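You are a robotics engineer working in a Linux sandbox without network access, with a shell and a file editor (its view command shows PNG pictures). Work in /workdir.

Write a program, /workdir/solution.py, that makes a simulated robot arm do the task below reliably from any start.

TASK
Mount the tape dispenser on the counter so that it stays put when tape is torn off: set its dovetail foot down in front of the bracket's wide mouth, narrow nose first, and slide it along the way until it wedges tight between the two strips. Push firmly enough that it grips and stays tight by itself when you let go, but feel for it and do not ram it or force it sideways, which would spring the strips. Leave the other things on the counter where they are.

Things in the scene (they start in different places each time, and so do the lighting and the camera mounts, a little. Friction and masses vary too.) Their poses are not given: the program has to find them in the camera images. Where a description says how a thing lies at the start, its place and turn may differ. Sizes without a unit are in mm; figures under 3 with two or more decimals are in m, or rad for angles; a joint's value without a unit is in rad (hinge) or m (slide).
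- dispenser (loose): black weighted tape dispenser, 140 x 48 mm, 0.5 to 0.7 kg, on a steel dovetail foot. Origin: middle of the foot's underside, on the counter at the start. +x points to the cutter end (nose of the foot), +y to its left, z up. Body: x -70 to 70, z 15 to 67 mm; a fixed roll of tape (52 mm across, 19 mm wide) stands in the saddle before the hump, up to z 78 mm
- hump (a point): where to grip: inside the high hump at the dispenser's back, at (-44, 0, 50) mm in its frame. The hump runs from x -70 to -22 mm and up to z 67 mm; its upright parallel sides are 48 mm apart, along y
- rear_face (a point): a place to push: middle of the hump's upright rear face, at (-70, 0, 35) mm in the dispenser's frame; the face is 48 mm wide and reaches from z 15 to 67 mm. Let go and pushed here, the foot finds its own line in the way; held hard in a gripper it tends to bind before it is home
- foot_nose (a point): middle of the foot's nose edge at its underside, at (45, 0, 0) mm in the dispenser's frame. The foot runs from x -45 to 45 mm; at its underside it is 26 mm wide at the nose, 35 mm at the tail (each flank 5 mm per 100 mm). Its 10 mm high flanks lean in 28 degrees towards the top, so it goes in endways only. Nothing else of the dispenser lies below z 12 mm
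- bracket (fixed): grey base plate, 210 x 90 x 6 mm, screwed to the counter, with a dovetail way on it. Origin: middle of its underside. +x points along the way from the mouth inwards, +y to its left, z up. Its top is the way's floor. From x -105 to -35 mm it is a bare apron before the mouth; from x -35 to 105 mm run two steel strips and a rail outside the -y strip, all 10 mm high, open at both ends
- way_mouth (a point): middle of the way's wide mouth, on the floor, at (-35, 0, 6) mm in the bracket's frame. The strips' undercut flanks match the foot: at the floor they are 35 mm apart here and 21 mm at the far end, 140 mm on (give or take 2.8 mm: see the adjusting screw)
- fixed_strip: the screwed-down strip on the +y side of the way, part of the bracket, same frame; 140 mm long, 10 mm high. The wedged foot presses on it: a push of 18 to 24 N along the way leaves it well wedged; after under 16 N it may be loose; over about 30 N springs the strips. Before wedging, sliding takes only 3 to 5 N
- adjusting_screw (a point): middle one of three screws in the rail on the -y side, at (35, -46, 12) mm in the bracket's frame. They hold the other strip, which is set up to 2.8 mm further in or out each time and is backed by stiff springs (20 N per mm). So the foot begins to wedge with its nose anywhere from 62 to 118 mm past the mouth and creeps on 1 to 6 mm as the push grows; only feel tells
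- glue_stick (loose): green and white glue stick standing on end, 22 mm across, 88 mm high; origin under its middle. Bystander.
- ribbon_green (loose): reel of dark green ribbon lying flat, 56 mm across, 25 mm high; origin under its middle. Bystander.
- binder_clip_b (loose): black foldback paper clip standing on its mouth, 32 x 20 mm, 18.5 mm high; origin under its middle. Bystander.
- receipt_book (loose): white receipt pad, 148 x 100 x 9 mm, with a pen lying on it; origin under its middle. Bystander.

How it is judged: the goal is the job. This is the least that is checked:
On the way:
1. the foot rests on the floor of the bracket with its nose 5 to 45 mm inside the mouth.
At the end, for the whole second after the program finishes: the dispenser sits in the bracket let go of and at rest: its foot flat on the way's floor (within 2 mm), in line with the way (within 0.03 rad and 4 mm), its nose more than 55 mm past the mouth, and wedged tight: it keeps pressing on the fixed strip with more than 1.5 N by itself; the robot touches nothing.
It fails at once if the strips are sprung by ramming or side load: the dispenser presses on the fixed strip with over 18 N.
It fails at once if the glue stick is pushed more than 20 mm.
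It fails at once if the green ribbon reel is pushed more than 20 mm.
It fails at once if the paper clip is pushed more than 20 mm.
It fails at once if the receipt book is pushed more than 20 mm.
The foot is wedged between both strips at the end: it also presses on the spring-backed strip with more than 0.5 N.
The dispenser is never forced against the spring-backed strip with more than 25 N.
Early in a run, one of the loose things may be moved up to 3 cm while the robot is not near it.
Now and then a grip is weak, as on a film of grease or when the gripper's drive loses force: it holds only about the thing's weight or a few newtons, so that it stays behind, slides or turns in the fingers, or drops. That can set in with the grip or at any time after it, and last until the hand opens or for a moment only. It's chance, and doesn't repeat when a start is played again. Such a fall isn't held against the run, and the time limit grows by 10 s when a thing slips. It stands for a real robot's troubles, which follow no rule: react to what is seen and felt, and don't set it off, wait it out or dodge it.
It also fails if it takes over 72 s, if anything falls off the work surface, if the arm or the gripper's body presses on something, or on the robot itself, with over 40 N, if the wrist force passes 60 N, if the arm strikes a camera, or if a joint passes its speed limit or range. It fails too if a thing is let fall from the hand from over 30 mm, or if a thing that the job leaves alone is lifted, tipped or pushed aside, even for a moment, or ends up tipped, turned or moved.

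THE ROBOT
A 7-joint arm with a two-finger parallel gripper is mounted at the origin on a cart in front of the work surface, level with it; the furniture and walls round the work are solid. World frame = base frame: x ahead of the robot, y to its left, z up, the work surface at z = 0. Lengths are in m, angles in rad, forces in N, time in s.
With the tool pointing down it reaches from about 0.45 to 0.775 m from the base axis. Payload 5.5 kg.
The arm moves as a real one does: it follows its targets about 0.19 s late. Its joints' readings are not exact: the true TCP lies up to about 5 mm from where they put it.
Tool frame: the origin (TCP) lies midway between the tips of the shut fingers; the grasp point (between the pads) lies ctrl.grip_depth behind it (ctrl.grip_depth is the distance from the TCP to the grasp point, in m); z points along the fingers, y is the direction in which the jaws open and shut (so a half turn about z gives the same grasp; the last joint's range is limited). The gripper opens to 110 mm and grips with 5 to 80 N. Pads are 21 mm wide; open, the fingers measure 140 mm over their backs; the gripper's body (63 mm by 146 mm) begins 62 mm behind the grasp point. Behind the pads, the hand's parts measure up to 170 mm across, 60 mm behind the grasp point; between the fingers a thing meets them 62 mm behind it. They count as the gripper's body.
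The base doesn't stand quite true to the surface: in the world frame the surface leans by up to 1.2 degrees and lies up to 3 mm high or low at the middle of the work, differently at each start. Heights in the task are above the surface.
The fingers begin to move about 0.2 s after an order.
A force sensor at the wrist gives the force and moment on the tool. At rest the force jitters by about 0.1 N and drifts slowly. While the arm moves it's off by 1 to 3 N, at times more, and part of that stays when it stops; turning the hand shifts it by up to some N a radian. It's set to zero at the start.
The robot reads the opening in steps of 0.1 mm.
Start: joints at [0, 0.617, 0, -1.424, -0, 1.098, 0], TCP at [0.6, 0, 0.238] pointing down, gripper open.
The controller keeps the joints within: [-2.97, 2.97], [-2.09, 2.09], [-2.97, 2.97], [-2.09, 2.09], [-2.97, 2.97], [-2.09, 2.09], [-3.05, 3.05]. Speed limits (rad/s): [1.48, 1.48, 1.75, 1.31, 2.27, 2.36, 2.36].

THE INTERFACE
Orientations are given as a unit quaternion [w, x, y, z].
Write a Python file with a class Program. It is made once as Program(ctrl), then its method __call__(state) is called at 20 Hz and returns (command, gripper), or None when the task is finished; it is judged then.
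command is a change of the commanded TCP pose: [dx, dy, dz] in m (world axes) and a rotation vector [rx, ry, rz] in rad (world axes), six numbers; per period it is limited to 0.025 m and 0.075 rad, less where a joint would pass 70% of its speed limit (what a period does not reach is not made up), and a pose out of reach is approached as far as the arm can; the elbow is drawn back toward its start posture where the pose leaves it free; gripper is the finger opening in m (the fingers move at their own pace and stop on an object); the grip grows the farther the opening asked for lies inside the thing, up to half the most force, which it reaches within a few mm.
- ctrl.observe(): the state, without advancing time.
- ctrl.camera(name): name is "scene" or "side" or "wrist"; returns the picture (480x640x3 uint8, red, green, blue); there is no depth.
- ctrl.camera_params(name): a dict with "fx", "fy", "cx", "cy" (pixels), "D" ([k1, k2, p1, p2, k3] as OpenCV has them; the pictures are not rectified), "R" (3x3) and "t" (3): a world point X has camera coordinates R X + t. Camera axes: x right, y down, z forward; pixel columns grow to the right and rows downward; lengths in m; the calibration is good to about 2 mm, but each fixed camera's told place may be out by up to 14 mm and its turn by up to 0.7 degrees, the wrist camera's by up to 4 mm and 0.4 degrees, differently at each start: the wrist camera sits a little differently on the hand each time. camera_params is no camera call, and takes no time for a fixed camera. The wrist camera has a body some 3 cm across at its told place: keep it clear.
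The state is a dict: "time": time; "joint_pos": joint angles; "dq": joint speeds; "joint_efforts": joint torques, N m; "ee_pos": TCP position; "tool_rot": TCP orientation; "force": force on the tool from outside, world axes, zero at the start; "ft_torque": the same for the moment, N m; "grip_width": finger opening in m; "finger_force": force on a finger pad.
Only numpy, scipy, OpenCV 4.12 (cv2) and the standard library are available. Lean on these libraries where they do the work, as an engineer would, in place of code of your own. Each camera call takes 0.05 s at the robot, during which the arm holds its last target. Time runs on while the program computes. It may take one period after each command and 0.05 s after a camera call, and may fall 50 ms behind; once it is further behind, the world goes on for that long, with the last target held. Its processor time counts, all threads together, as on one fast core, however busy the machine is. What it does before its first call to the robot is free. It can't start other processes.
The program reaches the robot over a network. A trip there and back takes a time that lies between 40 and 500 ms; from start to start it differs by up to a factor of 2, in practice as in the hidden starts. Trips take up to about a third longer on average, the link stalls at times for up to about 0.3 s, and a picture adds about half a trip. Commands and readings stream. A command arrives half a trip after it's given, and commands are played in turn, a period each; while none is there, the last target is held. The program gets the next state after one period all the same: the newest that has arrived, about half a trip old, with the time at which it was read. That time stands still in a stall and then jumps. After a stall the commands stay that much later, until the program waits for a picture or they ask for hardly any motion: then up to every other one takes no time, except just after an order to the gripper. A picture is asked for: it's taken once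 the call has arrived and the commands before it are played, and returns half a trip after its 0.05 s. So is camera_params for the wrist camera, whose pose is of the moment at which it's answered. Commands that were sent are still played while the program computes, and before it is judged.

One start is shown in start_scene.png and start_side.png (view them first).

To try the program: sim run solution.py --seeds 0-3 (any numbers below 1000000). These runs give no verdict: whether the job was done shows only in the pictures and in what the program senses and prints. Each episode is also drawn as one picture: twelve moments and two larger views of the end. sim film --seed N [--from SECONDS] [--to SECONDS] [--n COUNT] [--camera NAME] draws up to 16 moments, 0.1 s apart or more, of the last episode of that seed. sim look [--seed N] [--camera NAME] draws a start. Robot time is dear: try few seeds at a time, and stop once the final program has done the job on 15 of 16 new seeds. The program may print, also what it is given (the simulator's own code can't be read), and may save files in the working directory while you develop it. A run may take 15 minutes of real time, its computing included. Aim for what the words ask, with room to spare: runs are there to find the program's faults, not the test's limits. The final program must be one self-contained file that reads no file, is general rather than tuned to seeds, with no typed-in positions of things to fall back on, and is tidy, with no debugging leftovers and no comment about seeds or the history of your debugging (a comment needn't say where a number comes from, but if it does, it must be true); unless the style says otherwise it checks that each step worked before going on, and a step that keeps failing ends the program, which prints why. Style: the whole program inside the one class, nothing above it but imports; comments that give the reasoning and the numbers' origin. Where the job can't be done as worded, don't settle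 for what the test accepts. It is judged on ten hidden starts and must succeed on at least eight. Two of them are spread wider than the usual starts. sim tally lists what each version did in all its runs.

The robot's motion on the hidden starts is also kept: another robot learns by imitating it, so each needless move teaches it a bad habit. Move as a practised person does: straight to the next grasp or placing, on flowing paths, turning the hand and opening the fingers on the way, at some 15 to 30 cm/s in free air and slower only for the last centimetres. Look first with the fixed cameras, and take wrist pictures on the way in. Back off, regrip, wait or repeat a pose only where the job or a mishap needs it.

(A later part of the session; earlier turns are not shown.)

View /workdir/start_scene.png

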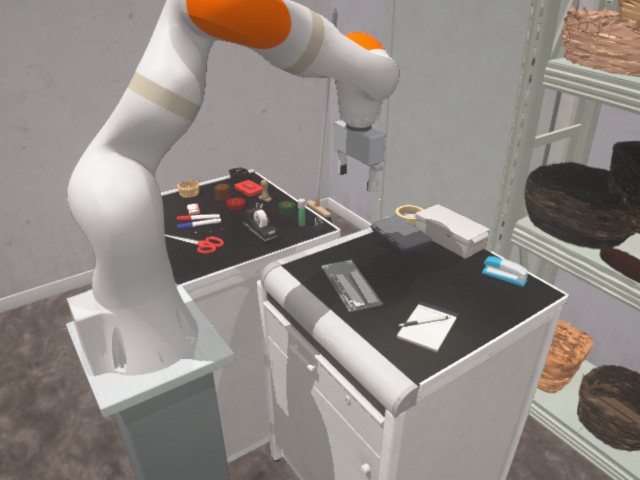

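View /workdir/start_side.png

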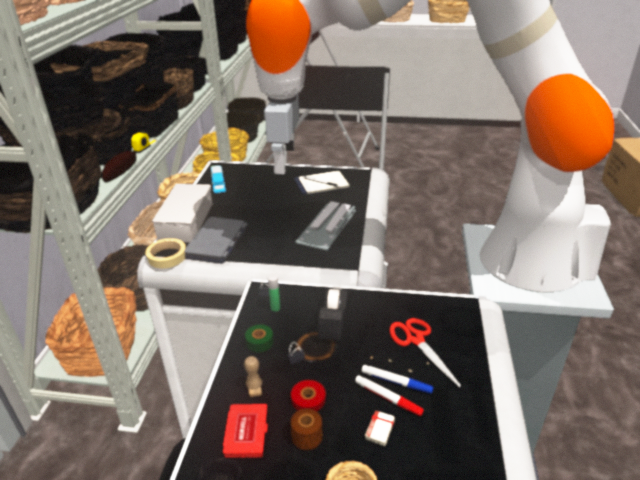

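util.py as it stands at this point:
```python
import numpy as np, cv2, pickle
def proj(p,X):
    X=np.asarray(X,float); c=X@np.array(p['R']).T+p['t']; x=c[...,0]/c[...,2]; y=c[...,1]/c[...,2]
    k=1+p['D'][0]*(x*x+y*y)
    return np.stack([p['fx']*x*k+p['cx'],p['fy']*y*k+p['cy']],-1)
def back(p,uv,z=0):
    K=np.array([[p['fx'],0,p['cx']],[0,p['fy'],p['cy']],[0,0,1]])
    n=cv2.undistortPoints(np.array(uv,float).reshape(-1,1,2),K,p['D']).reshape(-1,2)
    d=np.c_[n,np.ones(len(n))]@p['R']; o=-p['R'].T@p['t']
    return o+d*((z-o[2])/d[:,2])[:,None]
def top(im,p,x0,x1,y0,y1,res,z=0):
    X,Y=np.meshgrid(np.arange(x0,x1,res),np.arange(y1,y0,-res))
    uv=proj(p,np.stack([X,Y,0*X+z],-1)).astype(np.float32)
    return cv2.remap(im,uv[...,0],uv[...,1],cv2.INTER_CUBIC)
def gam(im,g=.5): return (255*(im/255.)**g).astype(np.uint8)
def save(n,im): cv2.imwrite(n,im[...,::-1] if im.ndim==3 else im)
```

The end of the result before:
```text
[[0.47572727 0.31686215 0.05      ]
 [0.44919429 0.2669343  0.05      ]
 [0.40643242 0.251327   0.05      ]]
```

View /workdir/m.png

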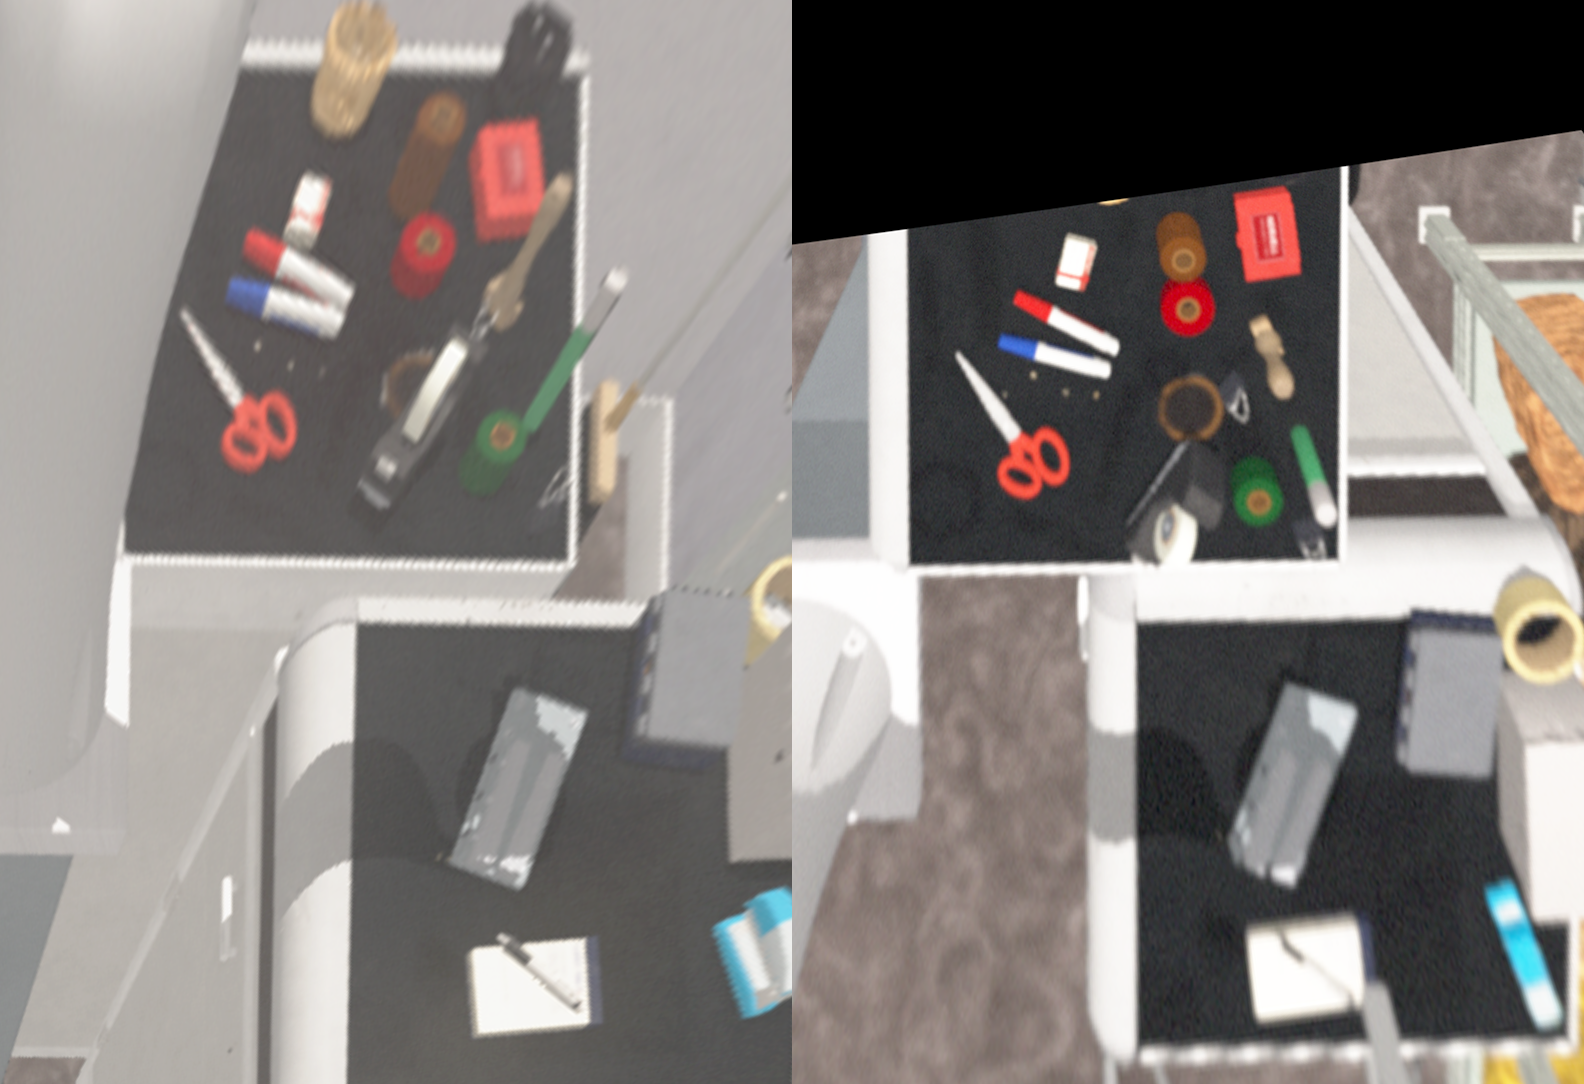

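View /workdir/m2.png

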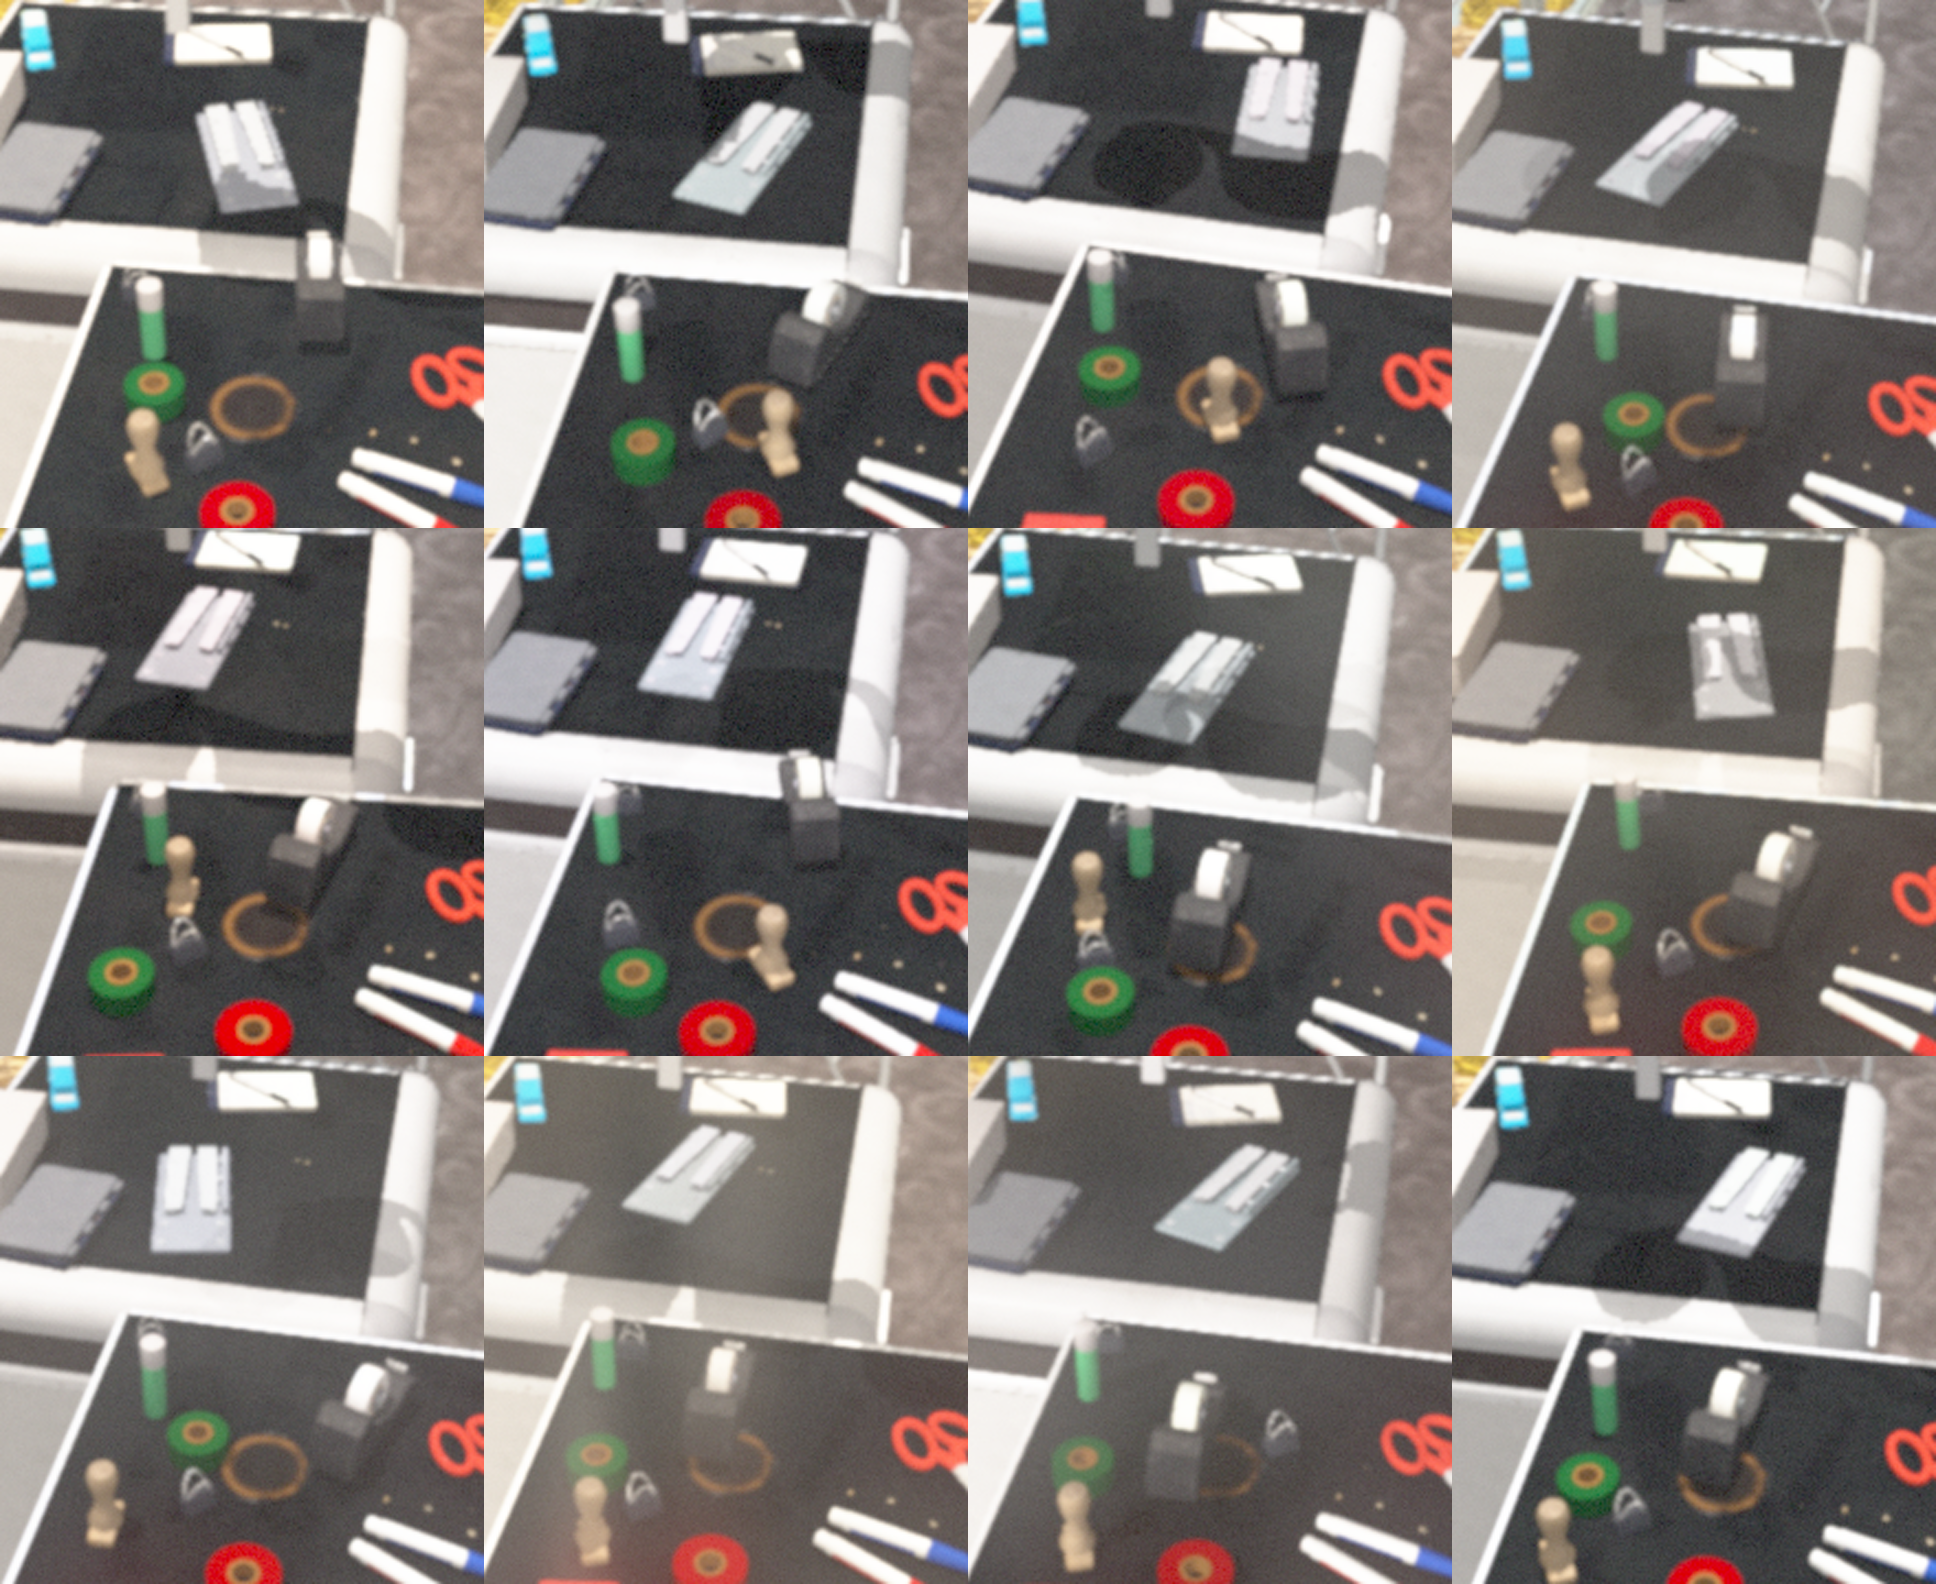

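```bash
cd /workdir; cat > probe1.py <<'E'
import numpy as np, cv2, pickle
from scipy.spatial.transform import Rotation as Ro
class Program:
    def __init__(s,c):
        s.c=c; s.st=c.observe(); s.p=np.array(s.st['ee_pos']); s.yaw=0; s.g=s.run(); s.log=[]; s.d=[]; s.w=.11
    def __call__(s,st):
        s.st=st; s.log.append((s.p.copy(),s.yaw,st)); return next(s.g,None)
    def move(s,p,yaw,T):
        p0,y0=s.p.copy(),s.yaw; n=int(T*20)
        for i in range(1,n+11):
            u=min(1,i/n); u=u*u*(3-2*u); q=p0+(np.array(p)-p0)*u; y=y0+(np.radians(yaw)-y0)*u
            cmd=np.r_[q-s.p,0,0,y-s.yaw]; s.p,s.yaw=q,y
            yield cmd,s.w
    def snap(s,n='wrist'):
        s.d.append((s.c.camera(n),s.c.camera_params(n),s.c.observe()))
    def run(s):
        s.snap()
        for p,y,T,w in [((.45,.28,.17),0,2,.11),((.45,.28,.17),55,1.5,.11),((.46,.29,.11),55,1,.075),((.45,.28,.11),-35,2,.11),((.45,.28,.11),-125,2,.11),((.45,.28,.2),0,3,.11),((.6,-.12,.12),70,2.5,.11),((.62,-.09,.05),70,1,.0),((.62,-.09,.06),-20,2,.11)]:
            s.w=w
            yield from s.move(p,y,T); s.snap()
        pickle.dump((s.d,s.log),open('/workdir/data/p1.pkl','wb'))
E
sim run probe1.py --seeds 0; python3 -c "
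from util import *
d,l=pickle.load(open('data/p1.pkl','rb'))
I=[gam(x[0],.6) for x in d[1:]]
save('m.png',np.vstack([np.hstack(I[i:i+3]) for i in (0,3,6)]))
from scipy.spatial.transform import Rotation as Ro
np.set_printoptions(precision=4,suppress=True)
for im,p,st in d:
  R=Ro.from_quat(st['tool_rot'],scalar_first=True).as_matrix()
  print(st['time'],st['ee_pos'],R.T@(-p['R'].T@p['t']-st['ee_pos']),Ro.from_matrix(p['R']@R).as_rotvec(),st['force'],st['ft_torque'],st['grip_width'])
"
```

View /workdir/m.png

```text
seed 0: ran (27.88 s)
  peaks (forces smoothed over 0.04 s; joint_speed as a share of its limit): {'wrist_N': 1.17, 'joint_speed': 0.48}
seed 0 drawn, picture: /workdir/pics/film_2_0.png
1 run
0.4083 [ 0.6    -0.      0.2375] [-0.0804 -0.0053 -0.138 ] [ 0.2454 -0.2459  1.5559] [-0.1288 -0.0715  0.012 ] [-0.0024 -0.0059 -0.0052] 0.110522
3.3667 [0.45 0.28 0.17] [-0.0804 -0.0053 -0.138 ] [ 0.2453 -0.2458  1.556 ] [ 0.1011 -0.1295 -0.0245] [-0.0025 -0.0053  0.0034] 0.109938
5.8333 [0.45 0.28 0.17] [-0.0804 -0.0053 -0.138 ] [ 0.2453 -0.2458  1.556 ] [-6.0829 -1.8803 -0.1049] [-0.0737  0.2077 -0.055 ] 0.109938
7.7667 [0.46 0.29 0.11] [-0.0804 -0.0053 -0.138 ] [ 0.2454 -0.2459  1.5559] [-5.9235 -1.7916 -0.055 ] [-0.0599  0.2045 -0.0537] 0.075044
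10.775 [0.45   0.2799 0.11  ] [-0.0804 -0.0053 -0.138 ] [ 0.2454 -0.2458  1.5559] [ 3.8036 -1.7996  0.0648] [-0.0621 -0.1286  0.0355] 0.109938
13.7167 [0.4499 0.28   0.11  ] [-0.0804 -0.0053 -0.138 ] [ 0.2454 -0.2459  1.556 ] [  3.3995 -11.5398   0.0375] [-0.3979 -0.1269  0.0386] 0.109938
17.6833 [0.45 0.28 0.2 ] [-0.0804 -0.0053 -0.138 ] [ 0.2453 -0.2459  1.556 ] [-0.1693  0.046  -0.1734] [0.001  0.0029 0.0021] 0.109938
21.1833 [ 0.6  -0.12  0.12] [-0.0804 -0.0053 -0.138 ] [ 0.2454 -0.2458  1.5559] [-7.2467 -2.7867  0.0124] [-0.097   0.2474 -0.065 ] 0.109938
23.325 [ 0.62 -0.09  0.05] [-0.0804 -0.0053 -0.138 ] [ 0.2453 -0.2459  1.5559] [-7.2635 -3.1447  0.038 ] [-0.1098  0.24   -0.0678] 0.000438
26.4833 [ 0.62   -0.0901  0.06  ] [-0.0804 -0.0053 -0.138 ] [ 0.2453 -0.2458  1.556 ] [ 2.1958 -0.8298  0.1013] [-0.0334 -0.0775  0.0235] 0.109938
```

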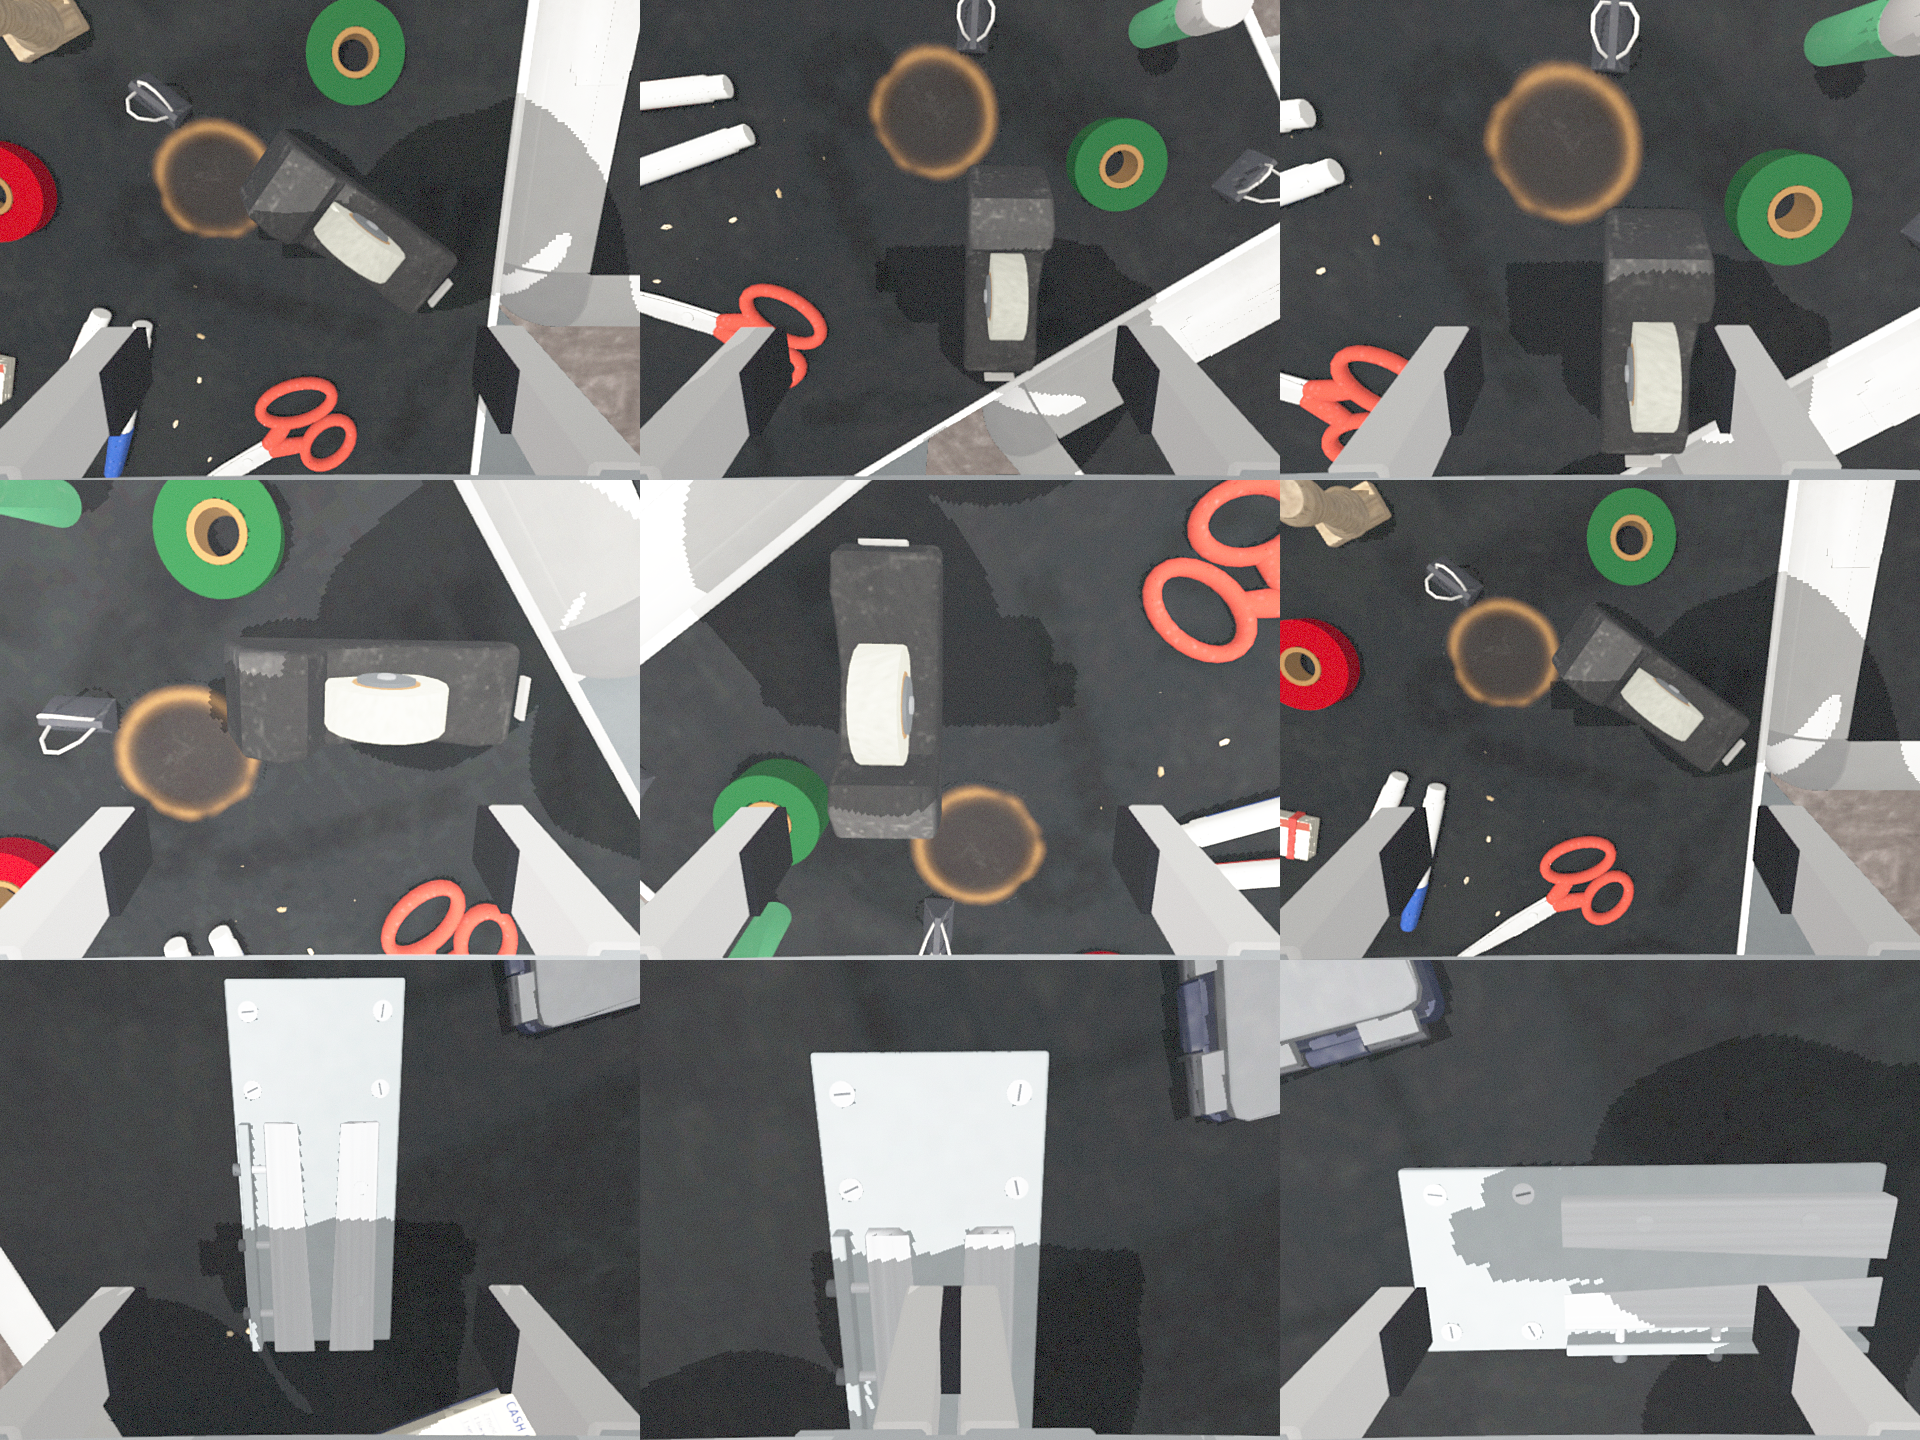

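```bash
cd /workdir; python3 -c "import matplotlib" ; python3 -c "
from util import *
d,l=pickle.load(open('data/p1.pkl','rb'))
np.set_printoptions(precision=4,suppress=True,linewidth=200)
for p,y,st in l[:56:2]+l[355:450:3]: print(round(st['time'],3),p,st['ee_pos'],st['force'].round(2),st['ft_torque'].round(3),round(st['grip_width'],4))
def crop(i,x,y): return cv2.resize(gam(d[i][0],.55)[y:y+320,x:x+320],None,fx=3,fy=3,interpolation=cv2.INTER_CUBIC)
save('m.png',np.vstack([np.hstack([crop(3,220,160),crop(4,220,60)]),np.hstack([crop(5,100,50),crop(8,150,160)])]))
"
```

View /workdir/m.png

```text
0.0 [0.6001 0.     0.2375] [0.6001 0.     0.2375] [0. 0. 0.] [-0.001 -0.001 -0.002] 0.1105
0.517 [0.599 0.002 0.237] [0.6    0.     0.2375] [ 0.09 -0.07 -0.05] [ 0.003  0.002 -0.002] 0.1105
0.592 [0.5958 0.0079 0.2356] [0.6    0.     0.2375] [-0.1   0.1  -0.08] [ 0.004  0.003 -0.002] 0.1105
0.717 [0.5909 0.017  0.2334] [0.5999 0.0003 0.2375] [ 0.04 -0.45  0.04] [-0.024 -0.01   0.001] 0.1105
0.808 [0.5844 0.0291 0.2305] [0.599 0.002 0.237] [ 0.03 -0.79  0.07] [-0.038 -0.02  -0.   ] 0.1102
0.908 [0.5766 0.0438 0.227 ] [0.5967 0.0063 0.236 ] [ 0.08 -0.42 -0.4 ] [-0.006 -0.009 -0.001] 0.1101
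1.008 [0.5676 0.0605 0.2229] [0.5933 0.0126 0.2345] [ 0.79 -0.69 -0.12] [-0.054 -0.026 -0.002] 0.1099
1.1 [0.5578 0.0789 0.2185] [0.5888 0.0213 0.2324] [ 0.42 -0.81 -0.09] [-0.048 -0.03  -0.003] 0.1099
1.225 [0.5472 0.0986 0.2138] [0.5804 0.0372 0.2286] [ 0.59 -0.59  0.02] [-0.044 -0.023 -0.002] 0.1099
1.308 [0.5362 0.1191 0.2088] [0.5737 0.0499 0.2255] [-0.96 -0.15 -0.4 ] [-0.032 -0.005 -0.002] 0.1099
1.408 [0.525  0.14   0.2038] [0.5646 0.067  0.2214] [-0.    0.39 -0.45] [-0.019 -0.015  0.001] 0.1099
1.5 [0.5138 0.1609 0.1987] [0.5556 0.0841 0.2173] [ 0.46  0.54 -0.03] [-0.013 -0.012 -0.002] 0.1099
1.6 [0.5028 0.1814 0.1938] [0.5451 0.1038 0.2126] [0.17 0.6  0.25] [-0.005 -0.011  0.004] 0.1099
1.717 [0.4923 0.2011 0.189 ] [0.5323 0.1276 0.2068] [ 0.47  1.01 -0.18] [ 0.001 -0.009 -0.002] 0.1099
1.792 [0.4824 0.2195 0.1846] [0.524  0.1432 0.2031] [-0.84  0.35 -0.51] [-0.001  0.001  0.002] 0.1099
1.9 [0.4734 0.2363 0.1806] [0.512  0.1656 0.1977] [ 0.37 -0.18 -0.02] [-0.001 -0.    -0.002] 0.1099
1.983 [0.4656 0.2509 0.177 ] [0.503  0.1823 0.1936] [-0.11 -0.19 -0.04] [ 0.013  0.004 -0.002] 0.1099
2.117 [0.4591 0.263  0.1741] [0.4892 0.2079 0.1874] [-0.71  0.1   0.58] [ 0.021  0.015 -0.006] 0.1099
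2.217 [0.4542 0.2722 0.1719] [0.4797 0.2255 0.1832] [-1.12 -0.16  0.03] [ 0.024  0.024 -0.005] 0.1099
2.308 [0.4511 0.278  0.1705] [0.4719 0.2399 0.1797] [-0.37  1.19  0.63] [0.032 0.015 0.004] 0.1099
2.425 [0.45 0.28 0.17] [0.4633 0.2556 0.1759] [-0.34  0.72 -0.72] [0.032 0.025 0.004] 0.1099
2.517 [0.45 0.28 0.17] [0.458  0.2654 0.1735] [-0.81  0.47 -0.43] [0.049 0.026 0.005] 0.1099
2.617 [0.45 0.28 0.17] [0.4538 0.273  0.1717] [-0.43  0.71 -0.38] [ 0.049  0.027 -0.003] 0.1099
2.725 [0.45 0.28 0.17] [0.4513 0.2775 0.1706] [-0.22  0.78 -0.81] [ 0.028  0.025 -0.003] 0.1099
2.817 [0.45 0.28 0.17] [0.4505 0.2791 0.1702] [-0.05  0.19 -0.21] [ 0.014  0.01  -0.004] 0.1099
2.917 [0.45 0.28 0.17] [0.4501 0.2797 0.1701] [ 0.11  0.08 -0.14] [0.002 0.005 0.006] 0.1099
3.442 [0.45 0.28 0.17] [0.45 0.28 0.17] [ 0.18  0.02 -0.11] [-0.    -0.    -0.004] 0.1099
3.575 [0.45 0.28 0.17] [0.45 0.28 0.17] [ 0.07  0.   -0.12] [-0.003 -0.006 -0.001] 0.1099
21.417 [ 0.6031 -0.1153  0.1091] [ 0.6  -0.12  0.12] [-7.33 -2.8   0.18] [-0.102  0.241 -0.066] 0.1099
21.583 [ 0.607  -0.1094  0.0954] [ 0.6006 -0.1192  0.1179] [-7.63 -3.09  0.46] [-0.126  0.257 -0.059] 0.1032
21.733 [ 0.6115 -0.1028  0.0798] [ 0.6028 -0.116   0.1105] [-7.2  -3.09  0.69] [-0.116  0.25  -0.061] 0.0474
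21.875 [ 0.6157 -0.0965  0.0651] [ 0.6061 -0.111   0.099 ] [-7.28 -3.67  0.66] [-0.127  0.253 -0.063] 0.0041
22.025 [ 0.6188 -0.0918  0.0543] [ 0.6103 -0.1047  0.0843] [-7.54 -2.91  0.3 ] [-0.111  0.245 -0.061] 0.0004
22.15 [ 0.62 -0.09  0.05] [ 0.6135 -0.0997  0.0727] [-7.14 -3.01 -0.46] [-0.111  0.242 -0.064] 0.0004
22.15 [ 0.62 -0.09  0.05] [ 0.6135 -0.0997  0.0727] [-7.14 -3.01 -0.46] [-0.111  0.242 -0.064] 0.0004
22.492 [ 0.62 -0.09  0.05] [ 0.619  -0.0914  0.0532] [-7.44 -3.08 -0.07] [-0.102  0.249 -0.07 ] 0.0004
22.633 [ 0.62 -0.09  0.05] [ 0.6196 -0.0905  0.0511] [-7.41 -3.3  -0.19] [-0.111  0.237 -0.067] 0.0004
23.425 [ 0.62   -0.09    0.0501] [ 0.62   -0.0899  0.05  ] [-7.05 -3.1   0.1 ] [-0.106  0.242 -0.066] 0.0004
23.575 [ 0.62   -0.09    0.0504] [ 0.62   -0.0901  0.05  ] [-7.14 -3.2   0.1 ] [-0.115  0.245 -0.066] 0.0004
23.717 [ 0.62  -0.09   0.051] [ 0.62   -0.09    0.0501] [-7.44 -3.09  0.37] [-0.113  0.243 -0.062] 0.0073
23.883 [ 0.62   -0.09    0.0519] [ 0.62   -0.09    0.0504] [-6.89 -2.85 -0.09] [-0.101  0.24  -0.056] 0.0699
24.025 [ 0.62   -0.09    0.0528] [ 0.6199 -0.09    0.0508] [-6.95 -1.85 -0.34] [-0.084  0.217 -0.06 ] 0.1072
24.058 [ 0.62   -0.09    0.0539] [ 0.62  -0.09   0.051] [-6.88 -2.04 -0.6 ] [-0.081  0.231 -0.054] 0.1086
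24.292 [ 0.62  -0.09   0.055] [ 0.6199 -0.09    0.0522] [-5.37 -1.51 -0.01] [-0.049  0.194 -0.07 ] 0.1099
24.458 [ 0.62   -0.09    0.0561] [ 0.62   -0.09    0.0527] [-5.7  -1.26 -0.05] [-0.036  0.175 -0.04 ] 0.1099
24.625 [ 0.62   -0.09    0.0572] [ 0.6199 -0.0901  0.0534] [-4.34 -0.48  0.35] [-0.023  0.153 -0.035] 0.1099
24.775 [ 0.62   -0.09    0.0581] [ 0.6199 -0.09    0.0544] [-4.09 -0.42  0.01] [-0.001  0.121 -0.03 ] 0.1099
24.908 [ 0.62  -0.09   0.059] [ 0.6199 -0.09    0.0553] [-2.85  0.67 -0.28] [ 0.005  0.084 -0.021] 0.1099
25.083 [ 0.62   -0.09    0.0596] [ 0.6199 -0.09    0.0566] [-1.03  0.51 -0.83] [ 0.019  0.038 -0.012] 0.1099
25.2 [ 0.62   -0.09    0.0599] [ 0.6199 -0.09    0.0574] [-0.23 -0.18  0.49] [ 0.008  0.019 -0.009] 0.1099
25.383 [ 0.62 -0.09  0.06] [ 0.62   -0.09    0.0585] [ 0.2   0.   -0.14] [-0.01  -0.035  0.006] 0.1099
25.492 [ 0.62 -0.09  0.06] [ 0.6199 -0.09    0.059 ] [1.87 0.1  0.09] [-0.012 -0.047  0.01 ] 0.1099
25.667 [ 0.62 -0.09  0.06] [ 0.62   -0.09    0.0597] [ 1.5 -0.5  0.2] [-0.022 -0.066  0.018] 0.1099
25.783 [ 0.62 -0.09  0.06] [ 0.62   -0.09    0.0599] [ 2.09 -0.37  0.1 ] [-0.025 -0.074  0.012] 0.1099
Traceback (most recent call last):
  File "<string>", line 1, in <module>
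    import matplotlib
ModuleNotFoundError: No module named 'matplotlib'
```

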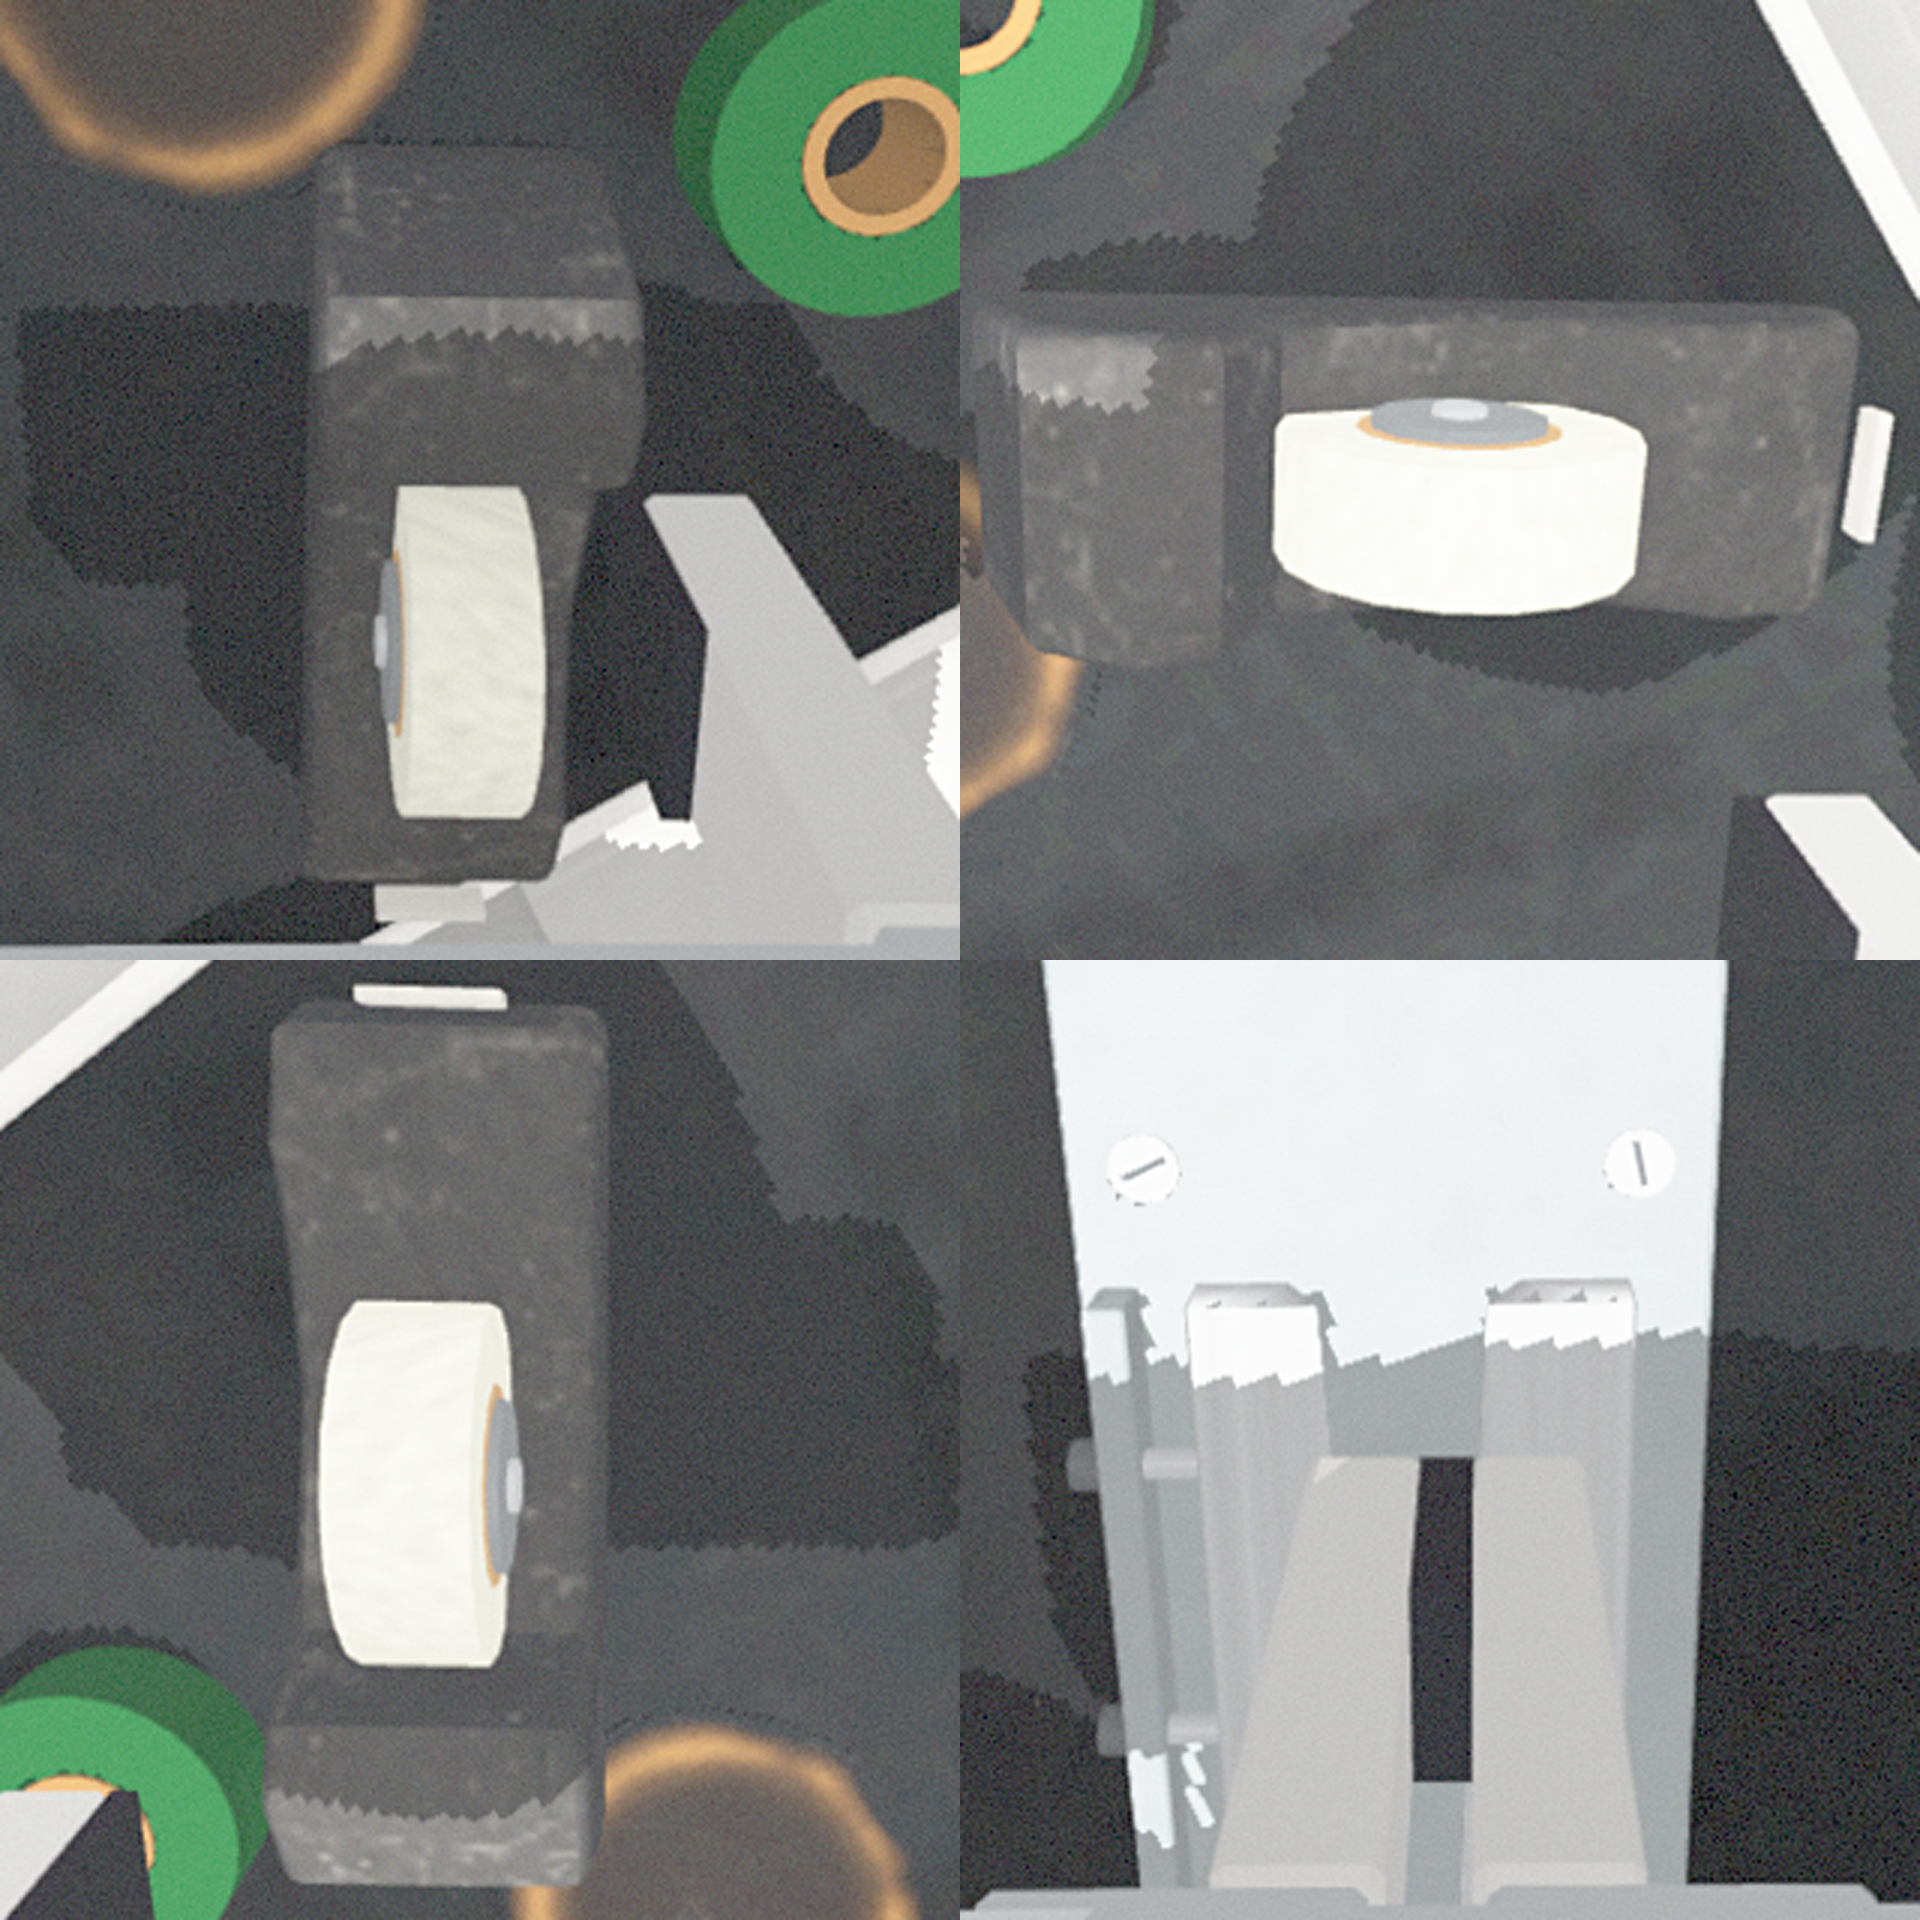

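```bash
cd /workdir; cat > geo.py <<'E'
from util import *
from scipy.optimize import least_squares
from scipy.spatial.transform import Rotation as Ro
np.set_printoptions(precision=2,suppress=True,linewidth=200)
d,l=pickle.load(open('data/p1.pkl','rb'))
ang=np.linspace(0,2*np.pi,48,endpoint=False); D=np.c_[np.cos(ang),np.sin(ang)]
def sup(i,seed):
    g=cv2.resize(d[i][0].max(2),None,fx=4,fy=4,interpolation=cv2.INTER_LINEAR)
    v=g[seed[1]*4,seed[0]*4]
    n,lab=cv2.connectedComponents((g>min(v*.5+12,90)).astype(np.uint8))
    y,x=np.nonzero(lab==lab[seed[1]*4,seed[0]*4]); P=(np.c_[x,y]+.5)/4-.5
    print(i,v,len(P)/16)
    return (P@D.T).max(0)
rolls={1:(360,245),2:(368,298),3:(376,378),4:(385,235),5:(235,225),6:(380,226)}
cuts={1:(440,292),4:(522,218),5:(243,62),6:(454,271)}
SR={i:sup(i,s) for i,s in rolls.items()}; SC={i:sup(i,s) for i,s in cuts.items()}
def W(q,X): return Ro.from_euler('z',q[3]).apply(X)/1000+q[:3]/1000
def res(q):
    r=[]
    roll=np.vstack([np.c_[q[4]*D[:,0],0*ang+s*q[5],52+q[4]*D[:,1]] for s in(-1,1)])
    cut=np.array([[x,y,z] for x,z in ((q[6],q[8]),(q[7],q[8]),(q[6]+q[11],q[9]),(q[7]+q[11],q[9])) for y in(-q[10],q[10])])
    for i in SR: r+=[(proj(d[i][1],W(q,roll))@D.T).max(0)-SR[i]]
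    for i in SC: r+=[(proj(d[i][1],W(q,cut))@D.T).max(0)-SC[i]]
    return np.concatenate(r)
o=least_squares(res,[455,265,0,-2.18,26,9.5,63,66,40,50,11,0],loss='soft_l1',f_scale=.5); q=o.x; print(q,np.degrees(q[3]),np.std(o.fun))
def loc(X): return Ro.from_euler('z',-q[3]).apply(X*1000-q[:3])
off={3:(220,160,0,0),4:(220,60,960,0),5:(100,50,0,960)}
def px(i,u): a=off[i]; return np.array([(u[0]-a[2]-1)/3+a[0],(u[1]-a[3]-1)/3+a[1]])
def tri(n,**k):
    o=least_squares(lambda X:np.concatenate([proj(d[int(i[1])][1],X)-px(int(i[1]),u) for i,u in k.items()]),[.45,.28,.05]); print(n,loc(o.x),o.fun)
tri('rear top',a3=(637,297),a4=(978,325))
tri('rear top',a3=(325,297),a4=(990,600))
tri('rear bottom',a3=(597,147),a4=(1020,292))
tri('cut',a3=(485,919),a4=(1893,413),a5=(354,985))
tri('cut',a3=(376,919),a4=(1875,541),a5=(505,989))
tri('hump front',a4=(1222,660),a5=(595,1770))
tri('hump front2',a4=(1280,340),a5=(275,1725))
tri('front',a3=(558,880),a4=(1858,315),a5=(272,1020))
# fingers
for i,pts in ((8,[(150+(1421-960)/3,160+(1457-960)/3),(150+(1473-960)/3,160+(1457-960)/3),(150+(1413-960)/3,160+(1781-960)/3)]),(3,[px(3,(645,495)),px(3,(750,495)),px(3,(708,630)),px(3,(692,820))])):
    p,st=d[i][1:]; R=Ro.from_quat(st['tool_rot'],scalar_first=True).as_matrix()
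    o=R.T@(-p['R'].T@p['t']-st['ee_pos']); B=(back(p,pts)-st['ee_pos'])@R
    print(i,1000*(o+(B-o)*((-.0105-o[0])/(B-o)[:,0])[:,None]))
# bracket top views
out=[]
for i in (7,8,9):
    print(back(d[7][1],[(225,20),(405,18)],.006)*1000,back(d[8][1],[(171,93),(409,91)],.006)*1000,back(d[9][1],[(119,209),(606,203),(153,391)],.006)*1000); break
E
python3 geo.py
```

```text
1 212 3824.4375
2 202 3313.625
3 213 5562.375
4 252 8054.9375
5 246 7553.3125
6 208 3022.6875
1 159 252.6875
4 230 529.4375
5 226 367.9375
6 161 210.9375
[456.96 238.38   7.31  -2.2   25.29   9.49  64.2   66.14  32.95  39.81   9.83   0.02] -126.27319894285802 9.237704385332918
rear top [-63.09  22.96  60.82] [ 3.56 -2.48  2.45  3.19]
rear top [-62.55 -18.55  57.47] [ 7.63 -5.81  5.61  7.85]
rear bottom [-69.45  23.88   6.89] [-4.04  2.77 -2.82 -3.65]
cut [66.62 10.46 38.11] [-0.22  0.72 -1.67  0.23 -0.58 -0.96]
cut [66.8  -9.72 38.31] [-0.76  0.53 -2.15  0.79 -1.49 -1.41]
hump front [-33.97 -22.22  67.14] [-6.01  5.79 -5.39 -6.63]
hump front2 [-27.16  21.89  68.21] [-6.88  6.06 -6.51 -7.45]
front [62.06 23.91 32.45] [-1.11 -0.31 -0.71  0.73 -1.62 -0.62]
8 [[-10.5    1.51  -4.34]
 [-10.5   -4.13  -4.36]
 [-10.5   -0.1  -54.67]]
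3 [[-10.5  -41.24  -3.59]
 [-10.5  -52.62  -3.54]
 [-10.5  -40.91 -29.64]
 [-10.5  -32.93 -54.32]]
[[598.93   5.74   6.  ]
 [683.1  -23.97   6.  ]] [[599.1    5.61   6.  ]
 [683.39 -24.24   6.  ]] [[ 681.94  -24.73    6.  ]
 [ 613.24 -220.21    6.  ]
 [ 595.19    2.44    6.  ]]
```

```bash
cd /workdir; python3 - <<'E'
s=open('probe1.py').read(); h=s[:s.index('    def run')]
open('probe2.py','w').write(h+'''    def run(s):
        import glob
        for n in ('scene','side','wrist'): s.snap(n)
        s.w=.068
        yield from s.move((.45,.30,.135),-95,2.1); s.snap()
        k='%.4f'%s.d[0][1]['fx']; print(k,[round(x[2]['time'],2) for x in s.d])
        pickle.dump(s.d,open('/workdir/data/s_%s.pkl'%k,'wb'))
''')
open('probe3.py','w').write(h+'''    def run(s):
        for y,T in ((-130,3),(-142,.4),(-155,.6),(-100,1.2)):
            yield from s.move((.45,.33,.135),y,T)
            R=Ro.from_quat(s.st['tool_rot'],scalar_first=True).as_matrix()
            print(y,np.degrees(np.arctan2(-R[1,0],-R[0,0])),R[:,2].round(3),s.st['ee_pos'].round(4),s.st['joint_pos'].round(3))
''')
E
sim run probe2.py --seeds 1-14 > o2.txt; grep -v -e peaks -e drawn -e printed o2.txt | paste - -; sim run probe3.py --seeds 1
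```

```text
seed 1: ran (5.71 s)	    523.7009 [0.23, 0.6, 1.13, 4.32]
seed 2: ran (5.41 s)	    523.7009 [0.25, 0.53, 0.95, 4.04]
seed 3: ran (5.58 s)	    523.7009 [0.23, 0.56, 1.05, 4.2]
seed 4: ran (5.3 s)	    523.7009 [0.21, 0.44, 0.88, 3.93]
seed 5: ran (5.87 s)	    523.7009 [0.44, 0.77, 1.28, 4.47]
seed 6: ran (5.66 s)	    523.7009 [0.17, 0.51, 1.18, 4.28]
seed 7: ran (5.38 s)	    523.7009 [0.18, 0.48, 0.89, 4.01]
seed 8: ran (5.53 s)	    523.7009 [0.22, 0.48, 0.92, 4.14]
seed 9: ran (5.29 s)	    523.7009 [0.18, 0.45, 0.87, 3.92]
seed 10: ran (5.75 s)	    523.7009 [0.27, 0.61, 1.15, 4.34]
seed 11: ran (5.55 s)	    523.7009 [0.23, 0.5, 0.94, 4.17]
seed 12: ran (5.6 s)	    523.7009 [0.2, 0.5, 0.98, 4.22]
seed 13: ran (5.09 s)	    523.7009 [0.15, 0.38, 0.75, 3.74]
seed 14: ran (5.17 s)	    523.7009 [0.19, 0.42, 0.78, 3.8]
14 run	
seed 1: ran (8.63 s)
  peaks (forces smoothed over 0.04 s; joint_speed as a share of its limit): {'wrist_N': 0.55, 'joint_speed': 0.57}
  printed:
    -130 -129.8664792965691 [-0.001 -0.001 -1.   ] [0.4502 0.3297 0.1351] [ 0.823  0.692 -0.268 -1.634  0.226  0.848  2.73 ]
    -142 -141.67039958183537 [-0.001 -0.001 -1.   ] [0.45  0.33  0.135] [ 0.822  0.692 -0.267 -1.634  0.226  0.848  2.936]
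    -155 -154.74071175346833 [-0.002 -0.001 -1.   ] [0.45   0.33   0.1349] [ 0.965  0.728 -0.474 -1.633  0.405  0.881  3.033]
    -100 -100.26445093871445 [-0.    -0.002 -1.   ] [0.45  0.33  0.135] [ 0.755  0.682 -0.171 -1.634  0.143  0.839  2.276]
seed 1 drawn, picture: /workdir/pics/film_17_1.png
1 run
```

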